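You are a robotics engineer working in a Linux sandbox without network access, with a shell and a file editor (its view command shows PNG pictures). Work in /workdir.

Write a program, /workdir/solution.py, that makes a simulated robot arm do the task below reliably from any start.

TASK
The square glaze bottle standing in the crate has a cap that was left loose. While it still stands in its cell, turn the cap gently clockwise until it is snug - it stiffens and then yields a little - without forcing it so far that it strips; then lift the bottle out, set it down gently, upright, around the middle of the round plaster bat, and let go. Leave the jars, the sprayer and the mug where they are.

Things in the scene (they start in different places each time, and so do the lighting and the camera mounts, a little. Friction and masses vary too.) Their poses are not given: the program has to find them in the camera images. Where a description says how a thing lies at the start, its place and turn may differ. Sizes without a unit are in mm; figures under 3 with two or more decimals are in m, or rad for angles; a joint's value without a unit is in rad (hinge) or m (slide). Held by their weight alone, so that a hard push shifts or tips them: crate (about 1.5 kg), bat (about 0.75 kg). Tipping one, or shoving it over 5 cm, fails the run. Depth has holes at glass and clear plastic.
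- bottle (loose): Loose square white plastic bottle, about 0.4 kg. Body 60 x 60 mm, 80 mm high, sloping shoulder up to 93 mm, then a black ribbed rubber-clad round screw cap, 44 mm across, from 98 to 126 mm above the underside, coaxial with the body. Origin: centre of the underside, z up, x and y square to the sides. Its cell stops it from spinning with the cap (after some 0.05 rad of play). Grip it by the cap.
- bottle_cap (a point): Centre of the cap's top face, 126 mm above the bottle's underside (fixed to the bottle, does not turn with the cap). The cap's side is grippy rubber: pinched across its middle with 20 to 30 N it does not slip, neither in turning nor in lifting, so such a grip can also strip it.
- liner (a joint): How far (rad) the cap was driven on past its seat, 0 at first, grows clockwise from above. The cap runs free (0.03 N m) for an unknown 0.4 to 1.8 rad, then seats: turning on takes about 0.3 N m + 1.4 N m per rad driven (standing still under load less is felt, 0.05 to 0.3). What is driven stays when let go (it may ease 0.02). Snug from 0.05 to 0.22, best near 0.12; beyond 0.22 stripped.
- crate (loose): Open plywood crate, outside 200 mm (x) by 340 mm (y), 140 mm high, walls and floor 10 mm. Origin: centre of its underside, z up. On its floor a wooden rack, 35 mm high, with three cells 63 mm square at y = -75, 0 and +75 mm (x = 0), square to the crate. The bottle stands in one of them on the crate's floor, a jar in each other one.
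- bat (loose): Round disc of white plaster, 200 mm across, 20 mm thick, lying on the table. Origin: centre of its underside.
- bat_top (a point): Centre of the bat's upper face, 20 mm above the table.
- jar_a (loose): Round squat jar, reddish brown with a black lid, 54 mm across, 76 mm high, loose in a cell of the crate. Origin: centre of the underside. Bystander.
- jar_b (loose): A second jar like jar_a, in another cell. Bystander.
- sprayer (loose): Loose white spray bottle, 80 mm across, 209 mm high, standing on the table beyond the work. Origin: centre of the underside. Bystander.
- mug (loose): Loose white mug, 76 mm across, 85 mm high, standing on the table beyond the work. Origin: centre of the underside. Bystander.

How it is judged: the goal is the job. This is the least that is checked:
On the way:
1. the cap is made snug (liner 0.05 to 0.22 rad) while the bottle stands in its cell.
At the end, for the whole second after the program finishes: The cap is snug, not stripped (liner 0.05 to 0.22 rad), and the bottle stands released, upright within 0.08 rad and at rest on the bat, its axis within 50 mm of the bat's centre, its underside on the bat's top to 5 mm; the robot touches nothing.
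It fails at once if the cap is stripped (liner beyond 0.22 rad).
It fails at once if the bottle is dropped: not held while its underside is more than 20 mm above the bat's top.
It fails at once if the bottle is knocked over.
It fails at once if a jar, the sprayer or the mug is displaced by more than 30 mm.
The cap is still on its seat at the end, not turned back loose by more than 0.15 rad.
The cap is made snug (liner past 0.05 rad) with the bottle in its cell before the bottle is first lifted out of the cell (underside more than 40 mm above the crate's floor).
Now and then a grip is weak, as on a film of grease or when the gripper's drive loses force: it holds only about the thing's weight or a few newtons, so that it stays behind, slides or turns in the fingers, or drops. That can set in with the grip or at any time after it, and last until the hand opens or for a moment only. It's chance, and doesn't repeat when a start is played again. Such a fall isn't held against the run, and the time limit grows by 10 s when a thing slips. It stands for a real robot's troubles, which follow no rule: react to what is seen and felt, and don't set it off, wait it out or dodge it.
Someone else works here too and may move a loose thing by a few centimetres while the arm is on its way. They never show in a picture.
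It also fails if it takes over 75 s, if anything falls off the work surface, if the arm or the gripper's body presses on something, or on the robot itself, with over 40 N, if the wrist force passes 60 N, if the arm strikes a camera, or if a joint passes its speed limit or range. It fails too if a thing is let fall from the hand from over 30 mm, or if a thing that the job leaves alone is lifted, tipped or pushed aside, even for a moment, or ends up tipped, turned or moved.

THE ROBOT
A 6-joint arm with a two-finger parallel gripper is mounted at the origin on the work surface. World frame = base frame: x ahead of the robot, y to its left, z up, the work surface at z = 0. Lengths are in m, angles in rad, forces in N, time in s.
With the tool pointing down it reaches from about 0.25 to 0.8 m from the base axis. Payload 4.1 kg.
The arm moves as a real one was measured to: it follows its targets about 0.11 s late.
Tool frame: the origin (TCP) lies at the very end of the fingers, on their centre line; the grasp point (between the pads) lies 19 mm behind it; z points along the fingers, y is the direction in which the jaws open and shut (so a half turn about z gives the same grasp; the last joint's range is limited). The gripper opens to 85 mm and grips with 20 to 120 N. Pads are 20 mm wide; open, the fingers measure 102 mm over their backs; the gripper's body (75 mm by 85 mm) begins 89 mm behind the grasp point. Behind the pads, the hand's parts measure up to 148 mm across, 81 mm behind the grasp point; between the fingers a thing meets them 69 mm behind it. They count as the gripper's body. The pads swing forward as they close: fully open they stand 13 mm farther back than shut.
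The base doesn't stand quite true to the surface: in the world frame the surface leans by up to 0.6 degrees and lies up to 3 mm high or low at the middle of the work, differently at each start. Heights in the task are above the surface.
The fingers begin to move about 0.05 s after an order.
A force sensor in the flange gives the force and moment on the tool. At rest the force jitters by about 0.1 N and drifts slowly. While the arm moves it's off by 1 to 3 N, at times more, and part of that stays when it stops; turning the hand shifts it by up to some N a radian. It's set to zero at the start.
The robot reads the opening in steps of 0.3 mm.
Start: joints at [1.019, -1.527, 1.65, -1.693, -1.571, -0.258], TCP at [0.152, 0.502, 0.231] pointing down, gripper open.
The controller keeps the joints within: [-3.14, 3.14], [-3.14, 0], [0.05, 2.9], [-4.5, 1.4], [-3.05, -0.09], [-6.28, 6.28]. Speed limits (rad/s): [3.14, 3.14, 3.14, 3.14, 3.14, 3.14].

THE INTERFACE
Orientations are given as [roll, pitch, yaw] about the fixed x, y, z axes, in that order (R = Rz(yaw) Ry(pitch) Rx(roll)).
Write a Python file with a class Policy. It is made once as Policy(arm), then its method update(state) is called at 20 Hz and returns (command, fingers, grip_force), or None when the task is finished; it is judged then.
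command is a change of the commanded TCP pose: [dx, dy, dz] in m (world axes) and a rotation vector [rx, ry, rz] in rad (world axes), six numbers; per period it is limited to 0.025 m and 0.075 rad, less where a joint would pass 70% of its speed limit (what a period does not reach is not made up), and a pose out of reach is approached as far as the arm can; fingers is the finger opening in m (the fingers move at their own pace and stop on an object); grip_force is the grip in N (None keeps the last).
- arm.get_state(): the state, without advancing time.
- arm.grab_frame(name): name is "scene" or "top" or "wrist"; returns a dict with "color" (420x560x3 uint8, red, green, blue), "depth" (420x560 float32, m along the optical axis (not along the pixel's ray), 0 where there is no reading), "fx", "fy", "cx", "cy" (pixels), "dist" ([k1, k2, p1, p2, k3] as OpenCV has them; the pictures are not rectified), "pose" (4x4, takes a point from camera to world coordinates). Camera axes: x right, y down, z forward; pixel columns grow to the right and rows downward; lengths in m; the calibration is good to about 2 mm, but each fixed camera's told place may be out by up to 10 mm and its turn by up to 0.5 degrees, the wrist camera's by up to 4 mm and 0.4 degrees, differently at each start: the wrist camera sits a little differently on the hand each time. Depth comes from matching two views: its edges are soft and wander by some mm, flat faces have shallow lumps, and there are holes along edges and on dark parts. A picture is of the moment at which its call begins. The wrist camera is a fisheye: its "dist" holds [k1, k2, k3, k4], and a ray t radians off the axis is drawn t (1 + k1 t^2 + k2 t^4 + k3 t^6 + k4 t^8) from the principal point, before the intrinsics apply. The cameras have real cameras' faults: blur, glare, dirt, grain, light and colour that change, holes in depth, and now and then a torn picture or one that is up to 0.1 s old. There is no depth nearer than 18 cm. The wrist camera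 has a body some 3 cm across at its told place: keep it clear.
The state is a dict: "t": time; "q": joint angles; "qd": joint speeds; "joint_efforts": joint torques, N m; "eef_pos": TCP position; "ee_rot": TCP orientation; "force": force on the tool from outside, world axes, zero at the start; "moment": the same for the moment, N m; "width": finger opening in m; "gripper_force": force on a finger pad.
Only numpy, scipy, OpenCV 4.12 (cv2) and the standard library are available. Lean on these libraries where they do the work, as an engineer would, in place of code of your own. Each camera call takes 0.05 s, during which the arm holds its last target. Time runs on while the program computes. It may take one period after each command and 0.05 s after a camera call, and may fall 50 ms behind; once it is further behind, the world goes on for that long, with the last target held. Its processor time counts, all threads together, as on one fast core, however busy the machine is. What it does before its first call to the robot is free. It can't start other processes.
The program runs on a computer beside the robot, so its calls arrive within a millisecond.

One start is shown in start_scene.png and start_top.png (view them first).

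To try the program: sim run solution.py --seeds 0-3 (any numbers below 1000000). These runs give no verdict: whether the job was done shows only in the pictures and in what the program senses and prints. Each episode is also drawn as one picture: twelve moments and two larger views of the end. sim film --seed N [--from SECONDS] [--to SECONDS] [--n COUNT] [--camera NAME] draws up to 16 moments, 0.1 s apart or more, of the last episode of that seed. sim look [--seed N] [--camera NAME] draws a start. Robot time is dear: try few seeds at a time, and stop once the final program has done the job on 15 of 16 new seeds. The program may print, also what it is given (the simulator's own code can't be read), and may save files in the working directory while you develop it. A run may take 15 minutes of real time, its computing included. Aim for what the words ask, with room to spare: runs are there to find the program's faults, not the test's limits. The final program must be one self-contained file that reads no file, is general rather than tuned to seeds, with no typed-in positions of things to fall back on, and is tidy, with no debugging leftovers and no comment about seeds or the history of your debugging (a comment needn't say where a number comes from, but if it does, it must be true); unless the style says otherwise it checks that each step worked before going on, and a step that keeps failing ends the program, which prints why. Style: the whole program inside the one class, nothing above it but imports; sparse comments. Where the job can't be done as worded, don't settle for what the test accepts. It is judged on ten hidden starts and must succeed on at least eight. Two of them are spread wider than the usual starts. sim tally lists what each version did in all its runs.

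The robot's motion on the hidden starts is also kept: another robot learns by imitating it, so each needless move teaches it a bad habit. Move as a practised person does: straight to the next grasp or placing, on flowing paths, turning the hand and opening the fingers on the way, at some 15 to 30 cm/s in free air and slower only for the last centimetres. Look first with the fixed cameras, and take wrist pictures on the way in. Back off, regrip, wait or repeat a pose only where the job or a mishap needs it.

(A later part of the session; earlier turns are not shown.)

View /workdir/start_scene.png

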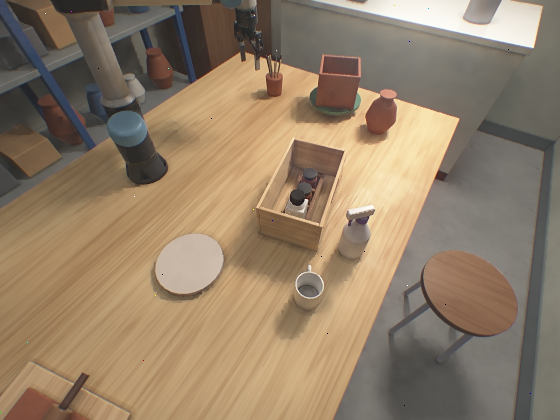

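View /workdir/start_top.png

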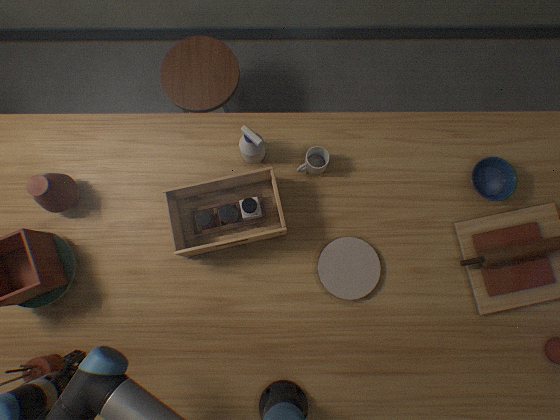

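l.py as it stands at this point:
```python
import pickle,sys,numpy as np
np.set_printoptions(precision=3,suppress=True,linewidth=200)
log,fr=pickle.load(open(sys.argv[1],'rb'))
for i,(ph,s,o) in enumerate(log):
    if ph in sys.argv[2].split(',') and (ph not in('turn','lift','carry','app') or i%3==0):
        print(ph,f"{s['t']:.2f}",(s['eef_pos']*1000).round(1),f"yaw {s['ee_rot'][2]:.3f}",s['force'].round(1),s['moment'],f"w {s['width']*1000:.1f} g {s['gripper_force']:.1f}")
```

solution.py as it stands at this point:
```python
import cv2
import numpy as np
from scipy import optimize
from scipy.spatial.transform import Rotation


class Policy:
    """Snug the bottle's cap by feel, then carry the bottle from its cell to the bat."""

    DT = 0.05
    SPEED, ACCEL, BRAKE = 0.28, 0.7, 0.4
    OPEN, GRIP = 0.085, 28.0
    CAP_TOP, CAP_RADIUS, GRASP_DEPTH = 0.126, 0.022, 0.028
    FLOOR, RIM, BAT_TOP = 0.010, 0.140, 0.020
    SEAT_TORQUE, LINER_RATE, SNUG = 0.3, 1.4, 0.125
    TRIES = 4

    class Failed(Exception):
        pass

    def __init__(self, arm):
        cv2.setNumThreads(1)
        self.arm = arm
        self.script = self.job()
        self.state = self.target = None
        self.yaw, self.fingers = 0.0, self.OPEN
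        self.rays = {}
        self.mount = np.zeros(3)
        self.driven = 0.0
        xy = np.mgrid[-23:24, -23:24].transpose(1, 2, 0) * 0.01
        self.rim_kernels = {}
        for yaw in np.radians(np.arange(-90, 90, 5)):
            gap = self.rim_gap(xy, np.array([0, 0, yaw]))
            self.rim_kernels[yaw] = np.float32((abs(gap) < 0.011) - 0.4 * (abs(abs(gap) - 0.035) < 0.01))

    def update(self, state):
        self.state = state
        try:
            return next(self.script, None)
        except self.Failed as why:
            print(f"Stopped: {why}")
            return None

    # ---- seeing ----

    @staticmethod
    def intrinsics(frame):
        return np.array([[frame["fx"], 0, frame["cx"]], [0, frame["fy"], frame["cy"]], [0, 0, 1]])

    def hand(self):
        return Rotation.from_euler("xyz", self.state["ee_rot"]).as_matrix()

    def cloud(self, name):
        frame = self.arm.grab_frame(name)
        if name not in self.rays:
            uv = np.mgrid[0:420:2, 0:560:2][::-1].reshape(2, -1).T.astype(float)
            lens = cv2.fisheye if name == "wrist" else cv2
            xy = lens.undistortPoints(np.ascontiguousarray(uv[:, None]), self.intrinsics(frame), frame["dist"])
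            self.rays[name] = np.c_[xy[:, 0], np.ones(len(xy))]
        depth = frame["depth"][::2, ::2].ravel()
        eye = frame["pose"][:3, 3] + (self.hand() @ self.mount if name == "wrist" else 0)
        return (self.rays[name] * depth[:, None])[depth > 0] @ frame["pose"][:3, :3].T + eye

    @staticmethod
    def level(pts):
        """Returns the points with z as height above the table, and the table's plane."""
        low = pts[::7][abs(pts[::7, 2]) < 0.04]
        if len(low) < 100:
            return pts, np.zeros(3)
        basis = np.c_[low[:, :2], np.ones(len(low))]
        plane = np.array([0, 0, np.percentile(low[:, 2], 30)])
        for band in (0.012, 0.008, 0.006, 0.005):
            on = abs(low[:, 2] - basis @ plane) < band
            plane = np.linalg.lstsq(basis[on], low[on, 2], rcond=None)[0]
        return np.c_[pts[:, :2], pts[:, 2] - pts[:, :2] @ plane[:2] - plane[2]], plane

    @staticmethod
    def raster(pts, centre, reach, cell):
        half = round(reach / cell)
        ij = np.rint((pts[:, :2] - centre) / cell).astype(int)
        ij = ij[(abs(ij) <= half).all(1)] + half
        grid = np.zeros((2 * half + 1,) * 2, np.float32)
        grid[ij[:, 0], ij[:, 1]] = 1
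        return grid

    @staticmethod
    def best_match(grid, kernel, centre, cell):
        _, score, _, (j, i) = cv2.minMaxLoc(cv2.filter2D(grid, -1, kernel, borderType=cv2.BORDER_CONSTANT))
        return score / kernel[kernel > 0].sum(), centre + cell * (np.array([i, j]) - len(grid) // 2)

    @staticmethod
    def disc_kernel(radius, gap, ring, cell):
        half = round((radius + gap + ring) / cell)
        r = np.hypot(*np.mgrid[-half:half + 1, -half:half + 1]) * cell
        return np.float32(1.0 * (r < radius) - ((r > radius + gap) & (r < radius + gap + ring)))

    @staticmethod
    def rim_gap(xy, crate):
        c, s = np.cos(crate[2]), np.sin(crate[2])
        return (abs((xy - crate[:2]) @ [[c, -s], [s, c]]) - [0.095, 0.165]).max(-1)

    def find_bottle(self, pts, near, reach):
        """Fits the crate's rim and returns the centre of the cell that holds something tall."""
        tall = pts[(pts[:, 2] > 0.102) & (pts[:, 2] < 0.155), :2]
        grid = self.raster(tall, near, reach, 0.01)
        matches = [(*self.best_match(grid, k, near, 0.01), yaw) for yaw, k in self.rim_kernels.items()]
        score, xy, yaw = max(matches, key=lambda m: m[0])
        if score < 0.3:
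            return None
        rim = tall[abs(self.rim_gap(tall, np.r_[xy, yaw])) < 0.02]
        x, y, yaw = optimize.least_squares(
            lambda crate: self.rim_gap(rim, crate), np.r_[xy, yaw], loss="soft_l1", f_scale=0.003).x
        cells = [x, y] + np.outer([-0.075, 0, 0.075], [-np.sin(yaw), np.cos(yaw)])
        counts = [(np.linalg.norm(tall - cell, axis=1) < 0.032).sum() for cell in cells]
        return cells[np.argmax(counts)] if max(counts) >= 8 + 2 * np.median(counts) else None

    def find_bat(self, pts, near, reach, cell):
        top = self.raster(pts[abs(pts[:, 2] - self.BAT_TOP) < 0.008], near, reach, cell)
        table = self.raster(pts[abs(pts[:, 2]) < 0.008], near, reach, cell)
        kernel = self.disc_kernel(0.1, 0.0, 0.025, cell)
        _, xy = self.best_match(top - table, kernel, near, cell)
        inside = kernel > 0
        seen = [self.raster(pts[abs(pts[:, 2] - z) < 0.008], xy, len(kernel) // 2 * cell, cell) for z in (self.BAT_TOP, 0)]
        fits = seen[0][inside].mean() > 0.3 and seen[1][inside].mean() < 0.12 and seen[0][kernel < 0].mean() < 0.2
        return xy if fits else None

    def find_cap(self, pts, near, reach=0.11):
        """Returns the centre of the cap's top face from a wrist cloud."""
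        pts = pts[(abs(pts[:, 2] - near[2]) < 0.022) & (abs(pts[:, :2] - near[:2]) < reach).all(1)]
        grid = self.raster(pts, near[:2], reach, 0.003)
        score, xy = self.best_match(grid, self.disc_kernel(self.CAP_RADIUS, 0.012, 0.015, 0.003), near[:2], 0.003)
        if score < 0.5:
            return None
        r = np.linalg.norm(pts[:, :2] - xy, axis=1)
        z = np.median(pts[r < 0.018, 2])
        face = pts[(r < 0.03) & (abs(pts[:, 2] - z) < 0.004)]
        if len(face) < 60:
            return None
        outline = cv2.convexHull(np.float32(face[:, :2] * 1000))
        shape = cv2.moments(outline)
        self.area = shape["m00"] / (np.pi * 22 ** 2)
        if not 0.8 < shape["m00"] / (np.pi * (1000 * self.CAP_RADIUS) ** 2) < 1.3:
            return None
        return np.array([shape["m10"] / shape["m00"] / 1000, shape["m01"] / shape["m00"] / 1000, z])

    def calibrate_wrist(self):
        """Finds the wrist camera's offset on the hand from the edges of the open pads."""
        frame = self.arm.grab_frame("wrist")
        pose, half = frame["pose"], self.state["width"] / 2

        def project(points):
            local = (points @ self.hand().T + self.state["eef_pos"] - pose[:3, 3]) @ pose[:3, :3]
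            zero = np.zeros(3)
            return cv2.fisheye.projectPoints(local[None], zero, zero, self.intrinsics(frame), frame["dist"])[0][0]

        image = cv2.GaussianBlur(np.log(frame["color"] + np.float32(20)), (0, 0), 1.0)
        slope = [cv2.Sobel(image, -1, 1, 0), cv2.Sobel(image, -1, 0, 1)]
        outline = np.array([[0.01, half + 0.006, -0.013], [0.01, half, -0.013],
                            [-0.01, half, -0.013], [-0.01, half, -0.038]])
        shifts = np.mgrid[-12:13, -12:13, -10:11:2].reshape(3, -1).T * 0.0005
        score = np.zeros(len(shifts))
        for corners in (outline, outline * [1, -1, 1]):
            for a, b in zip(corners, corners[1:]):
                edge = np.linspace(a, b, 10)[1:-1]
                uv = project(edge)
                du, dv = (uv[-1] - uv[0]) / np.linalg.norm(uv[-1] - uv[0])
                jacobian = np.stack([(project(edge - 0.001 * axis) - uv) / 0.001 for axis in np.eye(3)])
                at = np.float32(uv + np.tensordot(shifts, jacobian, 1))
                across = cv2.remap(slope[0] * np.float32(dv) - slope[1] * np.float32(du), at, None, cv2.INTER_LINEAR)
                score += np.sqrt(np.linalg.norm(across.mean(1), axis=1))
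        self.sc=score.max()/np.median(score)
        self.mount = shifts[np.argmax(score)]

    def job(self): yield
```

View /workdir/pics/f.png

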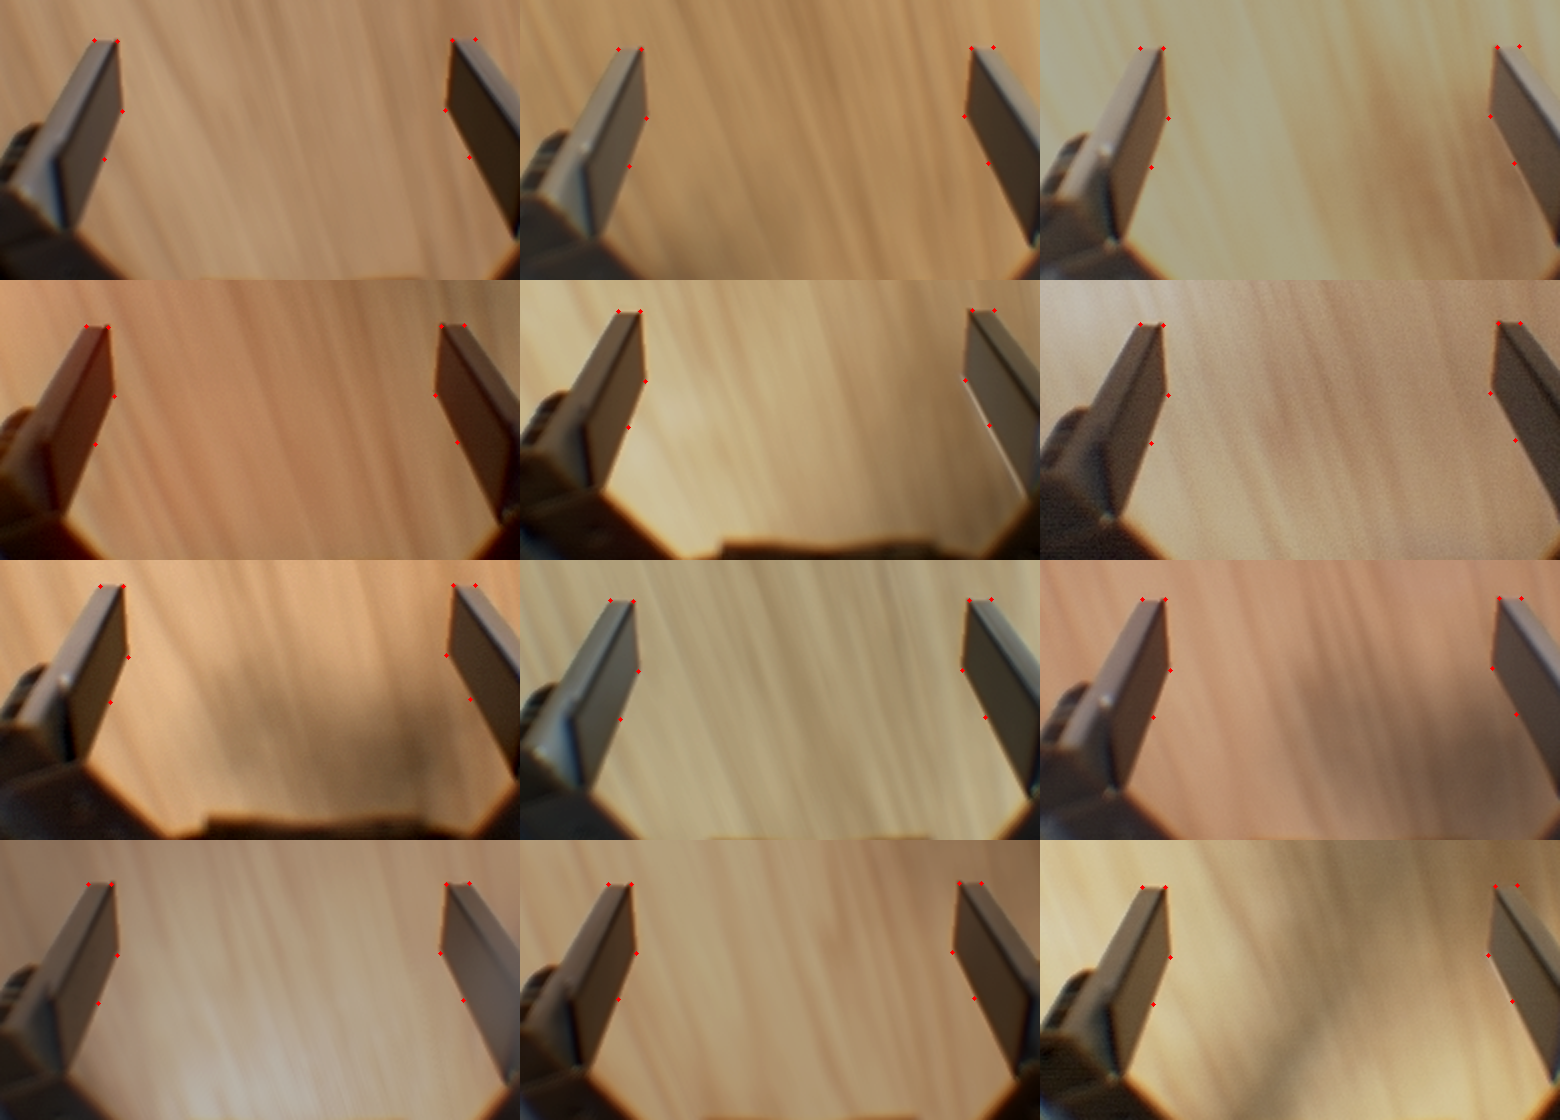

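```bash
cd /workdir; python3 - <<'E'
s=open('solution.py').read()
head=s[:s.index('    # ---- seeing ----')]
see=s[s.index('    # ---- seeing ----'):s.index('    def job(self): yield')]
see=see.replace('        self.area = shape["m00"] / (np.pi * 22 ** 2)\n','').replace('        self.sc=score.max()/np.median(score)\n','')
see=see.replace('''        outline = np.array([[0.01, half + 0.006, -0.013], [0.01, half, -0.013],
                            [-0.01, half, -0.013], [-0.01, half, -0.038]])
''','''        outline = np.array([[0.01, 0.006, 0], [0.01, 0, 0], [-0.01, 0, 0], [-0.01, 0, -0.025]]) + [0, half, -0.0165]
''')
see=see.replace('''        frame = self.arm.grab_frame(name)
''','''        frame = self.arm.grab_frame(name)
        self.span += self.DT
''')
see=see.replace('''        inside = kernel > 0
        seen = [self.raster(pts[abs(pts[:, 2] - z) < 0.008], xy, len(kernel) // 2 * cell, cell) for z in (self.BAT_TOP, 0)]
        fits = seen[0][inside].mean() > 0.3 and seen[1][inside].mean() < 0.12 and seen[0][kernel < 0].mean() < 0.2
        return xy if fits else None
''','''        top, table = (self.raster(p, xy, len(kernel) // 2 * cell, cell) for p in layers)
        fits = top[kernel > 0].mean() > 0.3 and table[kernel > 0].mean() < 0.12 and top[kernel < 0].mean() < 0.25
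        return xy if fits else None
''').replace('''        top = self.raster(pts[abs(pts[:, 2] - self.BAT_TOP) < 0.008], near, reach, cell)
        table = self.raster(pts[abs(pts[:, 2]) < 0.008], near, reach, cell)
''','''        layers = [pts[abs(pts[:, 2] - z) < 0.008] for z in (self.BAT_TOP, 0)]
        top, table = (self.raster(p, near, reach, cell) for p in layers)
''').replace('r = np.hypot(*np.mgrid[-half:half + 1, -half:half + 1]) * cell','r = np.hypot(*np.mgrid[-half:half + 1, -half:half + 1]) * cell + 1e-6')
head='''from collections import deque

import cv2
import numpy as np
from scipy import optimize
from scipy.spatial.transform import Rotation


class Policy:
    """Snugs the bottle's cap by feel, then carries the bottle from its cell to the bat."""

    DT = 0.05
    SPEED, ACCEL, BRAKE, CREEP = 0.27, 0.6, 0.35, 0.012
    OPEN, AJAR, GRIP, FIRM_GRIP = 0.085, 0.066, 28.0, 80.0
    CAP_TOP, CAP_RADIUS, GRASP_DEPTH = 0.126, 0.022, 0.028
    FLOOR, RIM, BAT_TOP = 0.010, 0.140, 0.020
    FREE_TORQUE, SEAT_TORQUE, LINER_RATE, SNUG = 0.03, 0.3, 1.4, 0.125
    TRIES = 4

    class Failed(Exception):
        pass

    def __init__(self, arm):
        cv2.setNumThreads(1)
        self.arm = arm
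        self.script = self.job()
        self.wrenches = deque(maxlen=8)
        self.state = self.target = self.goal = self.tare = None
        self.bat = self.obstacles = self.shoulder = None
        self.yaw, self.fingers, self.grip = 0.0, self.OPEN, self.GRIP
        self.span, self.left, self.gate = self.DT, 0.0, 0.0
        self.rays, self.mount = {}, np.zeros(3)
        self.peak_torque = self.driven = 0.0
        xy = np.mgrid[-23:24, -23:24].transpose(1, 2, 0) * 0.01
        self.rim_kernels = {}
        for yaw in np.radians(np.arange(-90, 90, 5)):
            gap = self.rim_gap(xy, np.array([0, 0, yaw]))
            self.rim_kernels[yaw] = np.float32((abs(gap) < 0.011) - 0.4 * (abs(abs(gap) - 0.035) < 0.01))

    def update(self, state):
        self.state, self.span = state, self.DT
        self.wrenches.append(np.r_[state["force"], state["moment"]])
        try:
            return next(self.script, None)
        except self.Failed as why:
            print(f"Stopped: {why}")
            return None

    # ---- the job ----

    def job(self):
        self.target, self.yaw = np.array(self.state["eef_pos"]), self.state["ee_rot"][2]
        self.calibrate_wrist()
        cap = yield from self.survey()
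        snug = False
        for _ in range(self.TRIES):
            if (yield from self.reach(cap)) and (yield from self.pinch()):
                cap = self.goal + [0, 0, self.GRASP_DEPTH]
                if not snug:
                    yield from self.tighten()
                    snug = True
                yield from self.carry(cap[2] - self.CAP_TOP)
            yield from self.withdraw()
            cap = yield from self.look_for_cap()
            miss = np.linalg.norm(cap[:2] - self.bat[:2])
            if snug and miss < 0.03 and abs(cap[2] - self.CAP_TOP - self.bat[2]) < 0.008:
                print(f"Done: liner about {self.liner():.2f} rad, bottle {miss * 1000:.0f} mm from the bat's centre")
                return
        raise self.Failed("the bottle could not be gripped and brought to the bat")

    def survey(self):
        """Finds the bottle and the bat with the fixed cameras; returns the top of the cap."""
        middle, reach = np.array([0.5, 0.0]), 0.65
        for _ in range(self.TRIES):
            views = [self.level(self.cloud(name))[0] for name in ("top", "scene")]
            bottle = self.agreed([self.find_bottle(pts, middle, reach) for pts in views])
            bat = self.agreed([self.find_bat(pts, middle, reach, 0.01) for pts in views])
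            if bottle is not None and bat is not None:
                self.bat = np.r_[bat, self.BAT_TOP]
                self.obstacles = views[0][(views[0][:, 2] > self.RIM + 0.02) & (views[0][:, 2] < 0.23)]
                return np.r_[bottle, self.FLOOR + self.CAP_TOP]
            yield self.step()
        raise self.Failed(f"the fixed cameras do not show the {'bottle' if bottle is None else 'bat'}")

    def reach(self, cap):
        """Brings the open fingers down around the cap, steered by the wrist camera."""
        self.goal, self.gate = cap - [0, 0, self.GRASP_DEPTH], 0.045
        far = np.linalg.norm(cap[:2] - self.target[:2]) > 0.06
        above = np.r_[cap[:2], max(self.target[2], cap[2] + 0.085) if far else self.target[2] - 0.01]
        seen, waited = [], 0.0
        for command in self.glide([above], 0.065):
            yield command
            height = self.state["eef_pos"][2] - cap[2]
            if self.left < 0.2 and (height > 0.015 or self.gate):
                found = self.find_cap(self.cloud("wrist"), cap)
                if found is not None:
                    seen = [c for c in seen if np.linalg.norm(c[:2] - found[:2]) < 0.004][-3:] + [found]
                    cap = np.median(seen, axis=0)
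                    self.goal = cap - [0, 0, self.GRASP_DEPTH]
                lined_up = np.linalg.norm(self.target[:2] - cap[:2]) < 0.006
                self.gate = 0.0 if len(seen) >= 2 and lined_up else min(0.045, self.left)
            if not self.gate and self.left < 0.04:
                self.fingers = self.AJAR
            waited += self.span * (self.left < 0.05)
            if waited > 3 or (height < 0.03 and self.jolt() > 10):
                return False
        return True

    def pinch(self):
        yield self.step()
        self.tare = np.mean(list(self.wrenches)[-3:], axis=0)
        self.fingers, self.grip = 0.0, self.GRIP
        for _ in range(16):
            width = self.state["width"]
            yield self.step()
            if width < 0.05 and abs(width - self.state["width"]) < 0.0005:
                break
        return self.holding()

    def tighten(self):
        for _ in range(self.TRIES):
            if (yield from self.turn_cap()):
                return
            self.fingers = self.AJAR
            for _ in range(7):
                yield self.step()
            if not (yield from self.pinch()):
                raise self.Failed("the cap was lost while regripping it")
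        raise self.Failed("the cap does not come snug")

    def turn_cap(self):
        """Turns until the liner is snug, then eases off; False if the grip slips."""
        start, last = self.yaw, self.state["ee_rot"][2]
        drift = slipped = rate = 0.0
        torques = deque([0.0] * 3, maxlen=3)
        while start - self.yaw < 2.3 and slipped < 0.16 and self.state["q"][5] < 6.1 and self.holding():
            torque = self.state["moment"][2] - self.tare[5] - drift
            torques.append(torque)
            turned, last = self.wrap(last - self.state["ee_rot"][2]), self.state["ee_rot"][2]
            self.peak_torque = max(self.peak_torque, np.mean(torques))
            free = torque < 0.11 and not self.driven
            if free:
                drift += np.clip(0.2 * (torque - self.FREE_TORQUE), -0.06 * abs(turned), 0.06 * abs(turned))
            elif torques[-2] + torque > 1.7 * self.SEAT_TORQUE:
                self.driven += 0.85 * turned  # the rest goes into winding up the fingers
            else:
                slipped += turned
            pending = self.wrap(last - self.yaw)
            if self.liner() + 0.85 * pending < self.SNUG:
                rate = min(rate + 0.2, 0.6 if free else 0.14)
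            elif pending > 0.006:
                rate = 0.0
            else:
                for _ in range(4):
                    yield self.step(self.comply(), 0.015)
                return True
            yield self.step(self.comply(), -rate * self.DT)
        return False

    def liner(self):
        by_torque = (self.peak_torque - self.SEAT_TORQUE) / self.LINER_RATE
        return by_torque + np.clip((self.driven - by_torque) / 2, -0.03, 0.03)

    def comply(self):
        """Gives way to side loads and keeps a light press. Moments drift less than forces as the hand turns."""
        _, _, press, mx, my, _ = self.wrenches[-1] - self.tare
        load = np.array([-my / 0.3, mx / 0.3, press - 5.0])
        move = np.clip(2e-5 * (load - np.clip(load, -0.7, 0.7)), -0.0004, 0.0004)
        slack = np.array([0.008, 0.008, 0.002])
        return np.clip(self.target + move, self.goal - slack, self.goal + slack)

    def carry(self, floor):
        """Takes the bottle to the bat and sets it down; ends early if the bottle slips."""
        start = self.target.copy()
        hang = start[2] - floor
        self.shoulder = self.shoulder_depth(self.cloud("wrist"))
        top = np.array([0, 0, self.clear_height(start[:2], self.bat[:2]) + hang])
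        self.goal, self.gate = self.bat + [0, 0, hang + 0.003], 0.0
        heights, checked, sag = [], False, 0.0
        for command in self.glide([start * [1, 1, 0] + top, self.bat * [1, 1, 0] + top], 0.1, self.CREEP):
            yield command
            if not self.holding():
                yield from self.halt(command)
                return
            if self.state["gripper_force"] < self.GRIP / 2:
                self.grip = self.FIRM_GRIP
            if not checked and self.state["eef_pos"][2] > start[2] + 0.012:
                checked, sag = True, self.sag(self.cloud("wrist"), sag)
                if sag > 0.004:
                    self.goal = start + [0, 0, min(sag, 0.02) + 0.003]
                    yield from self.halt(command)
                    yield from self.glide([], 0, self.CREEP)
                    break
            elif 0.02 < self.left < 0.2 and checked:
                pts = self.cloud("wrist")
                sag = self.sag(pts, sag)
                if sag > 0.003:
                    self.grip = self.FIRM_GRIP
                self.track_bat(pts, heights)
                self.goal = self.bat + [0, 0, hang + sag + 0.003]
                self.gate = min(0.02, self.left) * (np.linalg.norm(self.target[:2] - self.bat[:2]) > 0.01)
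            if self.left < 0.04 and self.jolt() > 5:
                return
        yield from self.touch_down()

    def touch_down(self):
        rest = np.median(self.wrenches, axis=0)[2]
        lowest = self.target[2] - 0.03
        while self.state["force"][2] - rest < 2.5 and self.holding():
            if self.target[2] < lowest:
                raise self.Failed("nothing was felt under the bottle, so it is still held")
            yield self.step(self.target - [0, 0, self.CREEP * self.DT])
        yield self.step(np.r_[self.target[:2], self.state["eef_pos"][2] - 0.0003])

    def withdraw(self):
        self.fingers = self.OPEN
        for _ in range(16):
            if self.state["width"] > 0.06:
                break
            yield self.step()
        else:
            raise self.Failed("the fingers do not open")
        self.goal, self.gate = np.r_[self.target[:2], max(self.target[2] + 0.01, 0.19)], 0.0
        yield from self.glide([], 0)

    def look_for_cap(self):
        near = np.r_[self.target[:2], self.FLOOR + self.CAP_TOP]
        last = None
        for _ in range(15):
            cap = self.find_cap(self.cloud("wrist"), near, 0.2)
            if cap is not None and last is not None and np.linalg.norm(cap - last) < 0.003:
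                return cap
            last = cap
            yield self.step()
        raise self.Failed("no upright bottle is seen under the hand")

    # ---- moving and feeling ----

    def step(self, to=None, turn=0.0):
        move = np.zeros(3) if to is None else to - self.target
        move = move * min(1.0, 0.0249 / max(np.linalg.norm(move), 1e-9))
        self.target, self.yaw = self.target + move, self.yaw + turn
        return np.r_[move, 0, 0, turn], self.fingers, self.grip

    def glide(self, corners, bend, arrive=0.0):
        """Follows a rounded path to self.goal, which may shift meanwhile, stopping self.gate short of it."""
        points = np.array([self.target, *corners, self.goal])
        path, t = [points[0]], np.linspace(0, 1, 24)[:, None]
        for before, corner, after in zip(points, points[1:], points[2:]):
            a, b = (corner + (p - corner) * min(share, bend / (np.linalg.norm(p - corner) + 1e-9))
                    for p, share in ((before, 0.5 + 0.2 * (len(path) == 1)), (after, 0.5 + 0.2 * (after == points[-1]).all())))
            path.extend((1 - t) ** 2 * a + 2 * t * (1 - t) * corner + t ** 2 * b)
        path = np.array([*path, points[-1]])
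        arc = np.r_[0, np.cumsum(np.linalg.norm(np.diff(path, axis=0), axis=1))]
        self.left, speed, shift = arc[-1], 0.0, np.zeros(3)
        while self.left > 0 or np.linalg.norm(self.goal - self.target) > 0.0005:
            room = max(self.left - self.gate, 0.0)
            ahead = max(room - speed * self.span / 2, 0.0)
            speed = min(speed + self.ACCEL * self.span, self.SPEED, 0.024 / self.span, room / self.span + 1e-9,
                        np.sqrt(2 * self.BRAKE * ahead) + self.CREEP, 4 * ahead + self.CREEP if arrive else np.inf)
            self.left = max(self.left - speed * self.span, 0.0)
            error = self.goal - points[-1] - shift
            shift += error * min(8 * self.span, 0.15 * self.span / (np.linalg.norm(error) + 1e-9), 1.0)
            yield self.step(shift + [np.interp(arc[-1] - self.left, arc, axis) for axis in path.T])

    def halt(self, command):
        for share in (0.5, 0.2):
            yield self.step(self.target + share * command[0][:3])

    def holding(self):
        return abs(self.state["width"] - 2 * self.CAP_RADIUS) < 0.008

    def jolt(self):
        return self.state["force"][2] - np.median(self.wrenches, axis=0)[2]

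    @staticmethod
    def wrap(angle):
        return (angle + np.pi) % (2 * np.pi) - np.pi

    def clear_height(self, a, b):
        """Height at which the bottle's underside passes safely from a to b."""
        along = np.clip((self.obstacles[:, :2] - a) @ (b - a) / max((b - a) @ (b - a), 1e-9), 0, 1)
        near = np.linalg.norm(self.obstacles[:, :2] - a - np.outer(along, b - a), axis=1) < 0.07
        return 0.035 + (self.obstacles[near, 2].max() if near.sum() > 4 else self.RIM)

'''
extra='''    @staticmethod
    def agreed(finds):
        finds = [xy for xy in finds if xy is not None]
        return np.mean([xy for xy in finds if np.linalg.norm(xy - finds[0]) < 0.05], axis=0) if finds else None

    def track_bat(self, pts, heights):
        levelled = self.level(pts)[0]
        xy = self.find_bat(levelled, self.bat[:2], 0.2, 0.005)
        if xy is not None:
            face = (np.linalg.norm(pts[:, :2] - xy, axis=1) < 0.08) & (abs(levelled[:, 2] - self.BAT_TOP) < 0.008)
            heights.append(np.median(pts[face, 2]))
            moved = np.linalg.norm(xy - self.bat[:2]) > 0.006
            self.bat = np.r_[xy if moved else self.bat[:2], np.median(heights[-5:])]

    def shoulder_depth(self, pts):
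        """How far beyond the fingertips the held bottle's shoulder lies."""
        x, y, z = ((pts - self.state["eef_pos"]) @ self.hand()).T
        ring = (abs(np.hypot(x, y) - 0.0265) < 0.0025) & (x > 0.012) & (z < 0.06)
        return np.median(z[ring]) if ring.sum() > 40 else np.nan

    def sag(self, pts, last):
        sag = self.shoulder_depth(pts) - self.shoulder
        return last if np.isnan(sag) else max(sag, 0.0)

'''
see=see.replace('    def calibrate_wrist(self):',extra+'    def calibrate_wrist(self):')
s=(head+see).rstrip()+'\n'
s=s.replace('self.level(self.cloud(name))[0]','self.level(self.cloud(name))').replace('self.level(pts)[0]','self.level(pts)').replace('return pts, np.zeros(3)','return pts').replace('- plane[2]], plane','- plane[2]]').replace("above the table, and the table's plane.","above the table.")
open('solution.py','w').write(s)
E
cat > devtail.py <<'E'


_Base=Policy
class Policy(_Base):
    def __init__(s,arm):
        s.log=[];s.fr=[];s.notes=[]
        class A:
            def grab_frame(_,n):
                f=arm.grab_frame(n); s.fr.append((n,s.state,f)); return f
        super().__init__(A())
    def find_cap(s,pts,near,reach=.11):
        r=super().find_cap(pts,near,reach); s.notes.append((s.state['t'],'cap',r)); return r
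    def sag(s,pts,last):
        r=super().sag(pts,last); s.notes.append((s.state['t'],'sag',r,s.bat.copy())); return r
    def update(s,st):
        import pickle
        out=super().update(st)
        g=s.script;ph=[]
        while g is not None and getattr(g,'gi_frame',None) is not None: ph.append(g.gi_code.co_name); g=g.gi_yieldfrom
        ph=[p for p in ph if p not in('job','glide','tighten')]
        s.log.append((ph[-1] if ph else 'end',st,out))
        if out is None:
            tag=f"{s.fr[1][2]['pose'][0,3]*1e4:.0f}"
            pickle.dump((s.log,s.fr,s.notes,s.mount),open(f'/workdir/log/r_{tag}.pkl','wb'))
            T=[x for p,x,o in s.log if p=='turn_cap']
            segs=[(p,round(x['t'],1)) for i,(p,x,o) in enumerate(s.log) if i==0 or s.log[i-1][0]!=p]
            print(tag,' '.join(f'{p}@{t}' for p,t in segs))
            if T: print('turn %.2f A %.3f B %.3f'%(T[-1]['q'][5]-T[0]['q'][5],(s.peak_torque-.3)/1.4,s.driven),'drift',((T[-1]['eef_pos']-T[0]['eef_pos'])*1e3).round(1),'mount',s.mount*1e3,'shoulder',s.shoulder)
        return out
E
cat > l.py <<'E'
import pickle,sys,numpy as np
np.set_printoptions(precision=3,suppress=True,linewidth=200)
log,fr,notes,m=pickle.load(open(f'log/r_{sys.argv[1]}.pkl','rb'))
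a,b=float(sys.argv[2]),float(sys.argv[3]);k=int(sys.argv[4]) if len(sys.argv)>4 else 1
for i,(ph,s,o) in enumerate(log):
    if a<=s['t']<=b and i%k==0:
        v=np.linalg.norm(s['eef_pos']-log[i-1][1]['eef_pos'])/(s['t']-log[i-1][1]['t'])
        print(ph,f"{s['t']:.2f}",(s['eef_pos']*1000).round(1),f"v {v:.2f} yaw {s['ee_rot'][2]:.3f}",s['force'].round(1),s['moment'].round(2),f"w {s['width']*1000:.1f} g {s['gripper_force']:.0f}",*[[None if x is None else (np.array(x)*1000).round(1).tolist() for x in n[2:]] for n in notes if n[0]==s['t']])
E
cat solution.py devtail.py > dev.py; sim run dev.py --seeds 0-3
```

```text
seed 0: ran (11.85 s)
  peaks (forces smoothed over 0.04 s; joint_speed as a share of its limit): {'wrist_N': 8.9, 'joint_speed': 0.23}
  printed:
    Done: liner about 0.12 rad, bottle 0 mm from the bat's centre
    3864 reach@0.0 pinch@3.1 turn_cap@3.5 carry@6.2 touch_down@9.1 withdraw@9.4 look_for_cap@10.4 end@10.5
    turn 1.08 A 0.109 B 0.140 drift [-1.   0.4 -0. ] mount [ 2. -1.  2.] shoulder 0.01703741236835396
seed 1: ran (12.3 s)
  peaks (forces smoothed over 0.04 s; joint_speed as a share of its limit): {'wrist_N': 10.92, 'joint_speed': 0.22}
  printed:
    Done: liner about 0.13 rad, bottle 0 mm from the bat's centre
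    3737 reach@0.0 pinch@4.0 turn_cap@4.3 carry@6.2 touch_down@9.6 withdraw@9.9 look_for_cap@10.8 end@10.9
    turn 0.64 A 0.139 B 0.122 drift [ 0.4 -0.1 -0. ] mount [2. 3. 0.] shoulder 0.01808108816260297
seed 2: ran (13.45 s)
  peaks (forces smoothed over 0.04 s; joint_speed as a share of its limit): {'wrist_N': 7.14, 'joint_speed': 0.23}; upsets: ['bat was moved 19 mm at 10.0 s']
  printed:
    Done: liner about 0.13 rad, bottle 2 mm from the bat's centre
    3752 reach@0.0 pinch@2.9 turn_cap@3.2 carry@7.2 touch_down@10.8 withdraw@11.1 look_for_cap@12.0 end@12.1
    turn 1.84 A 0.125 B 0.128 drift [-0.6  0.1 -0.1] mount [3. 0. 0.] shoulder 0.016453352632005064
seed 3: ran (12.8 s)
  peaks (forces smoothed over 0.04 s; joint_speed as a share of its limit): {'wrist_N': 7.47, 'joint_speed': 0.28}; upsets: ['bat was moved 25 mm at 8.6 s']
  printed:
    Done: liner about 0.13 rad, bottle 1 mm from the bat's centre
    3781 reach@0.0 pinch@3.8 turn_cap@4.1 carry@6.7 touch_down@10.0 withdraw@10.4 look_for_cap@11.3 end@11.4
    turn 1.00 A 0.131 B 0.127 drift [0.2 0.1 0. ] mount [0.  0.5 1. ] shoulder 0.016663676605322284
seed 0 drawn, picture: /workdir/pics/film_19_0.png
seed 1 drawn, picture: /workdir/pics/film_19_1.png
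seed 2 drawn, picture: /workdir/pics/film_19_2.png
seed 3 drawn, picture: /workdir/pics/film_19_3.png
4 run
```

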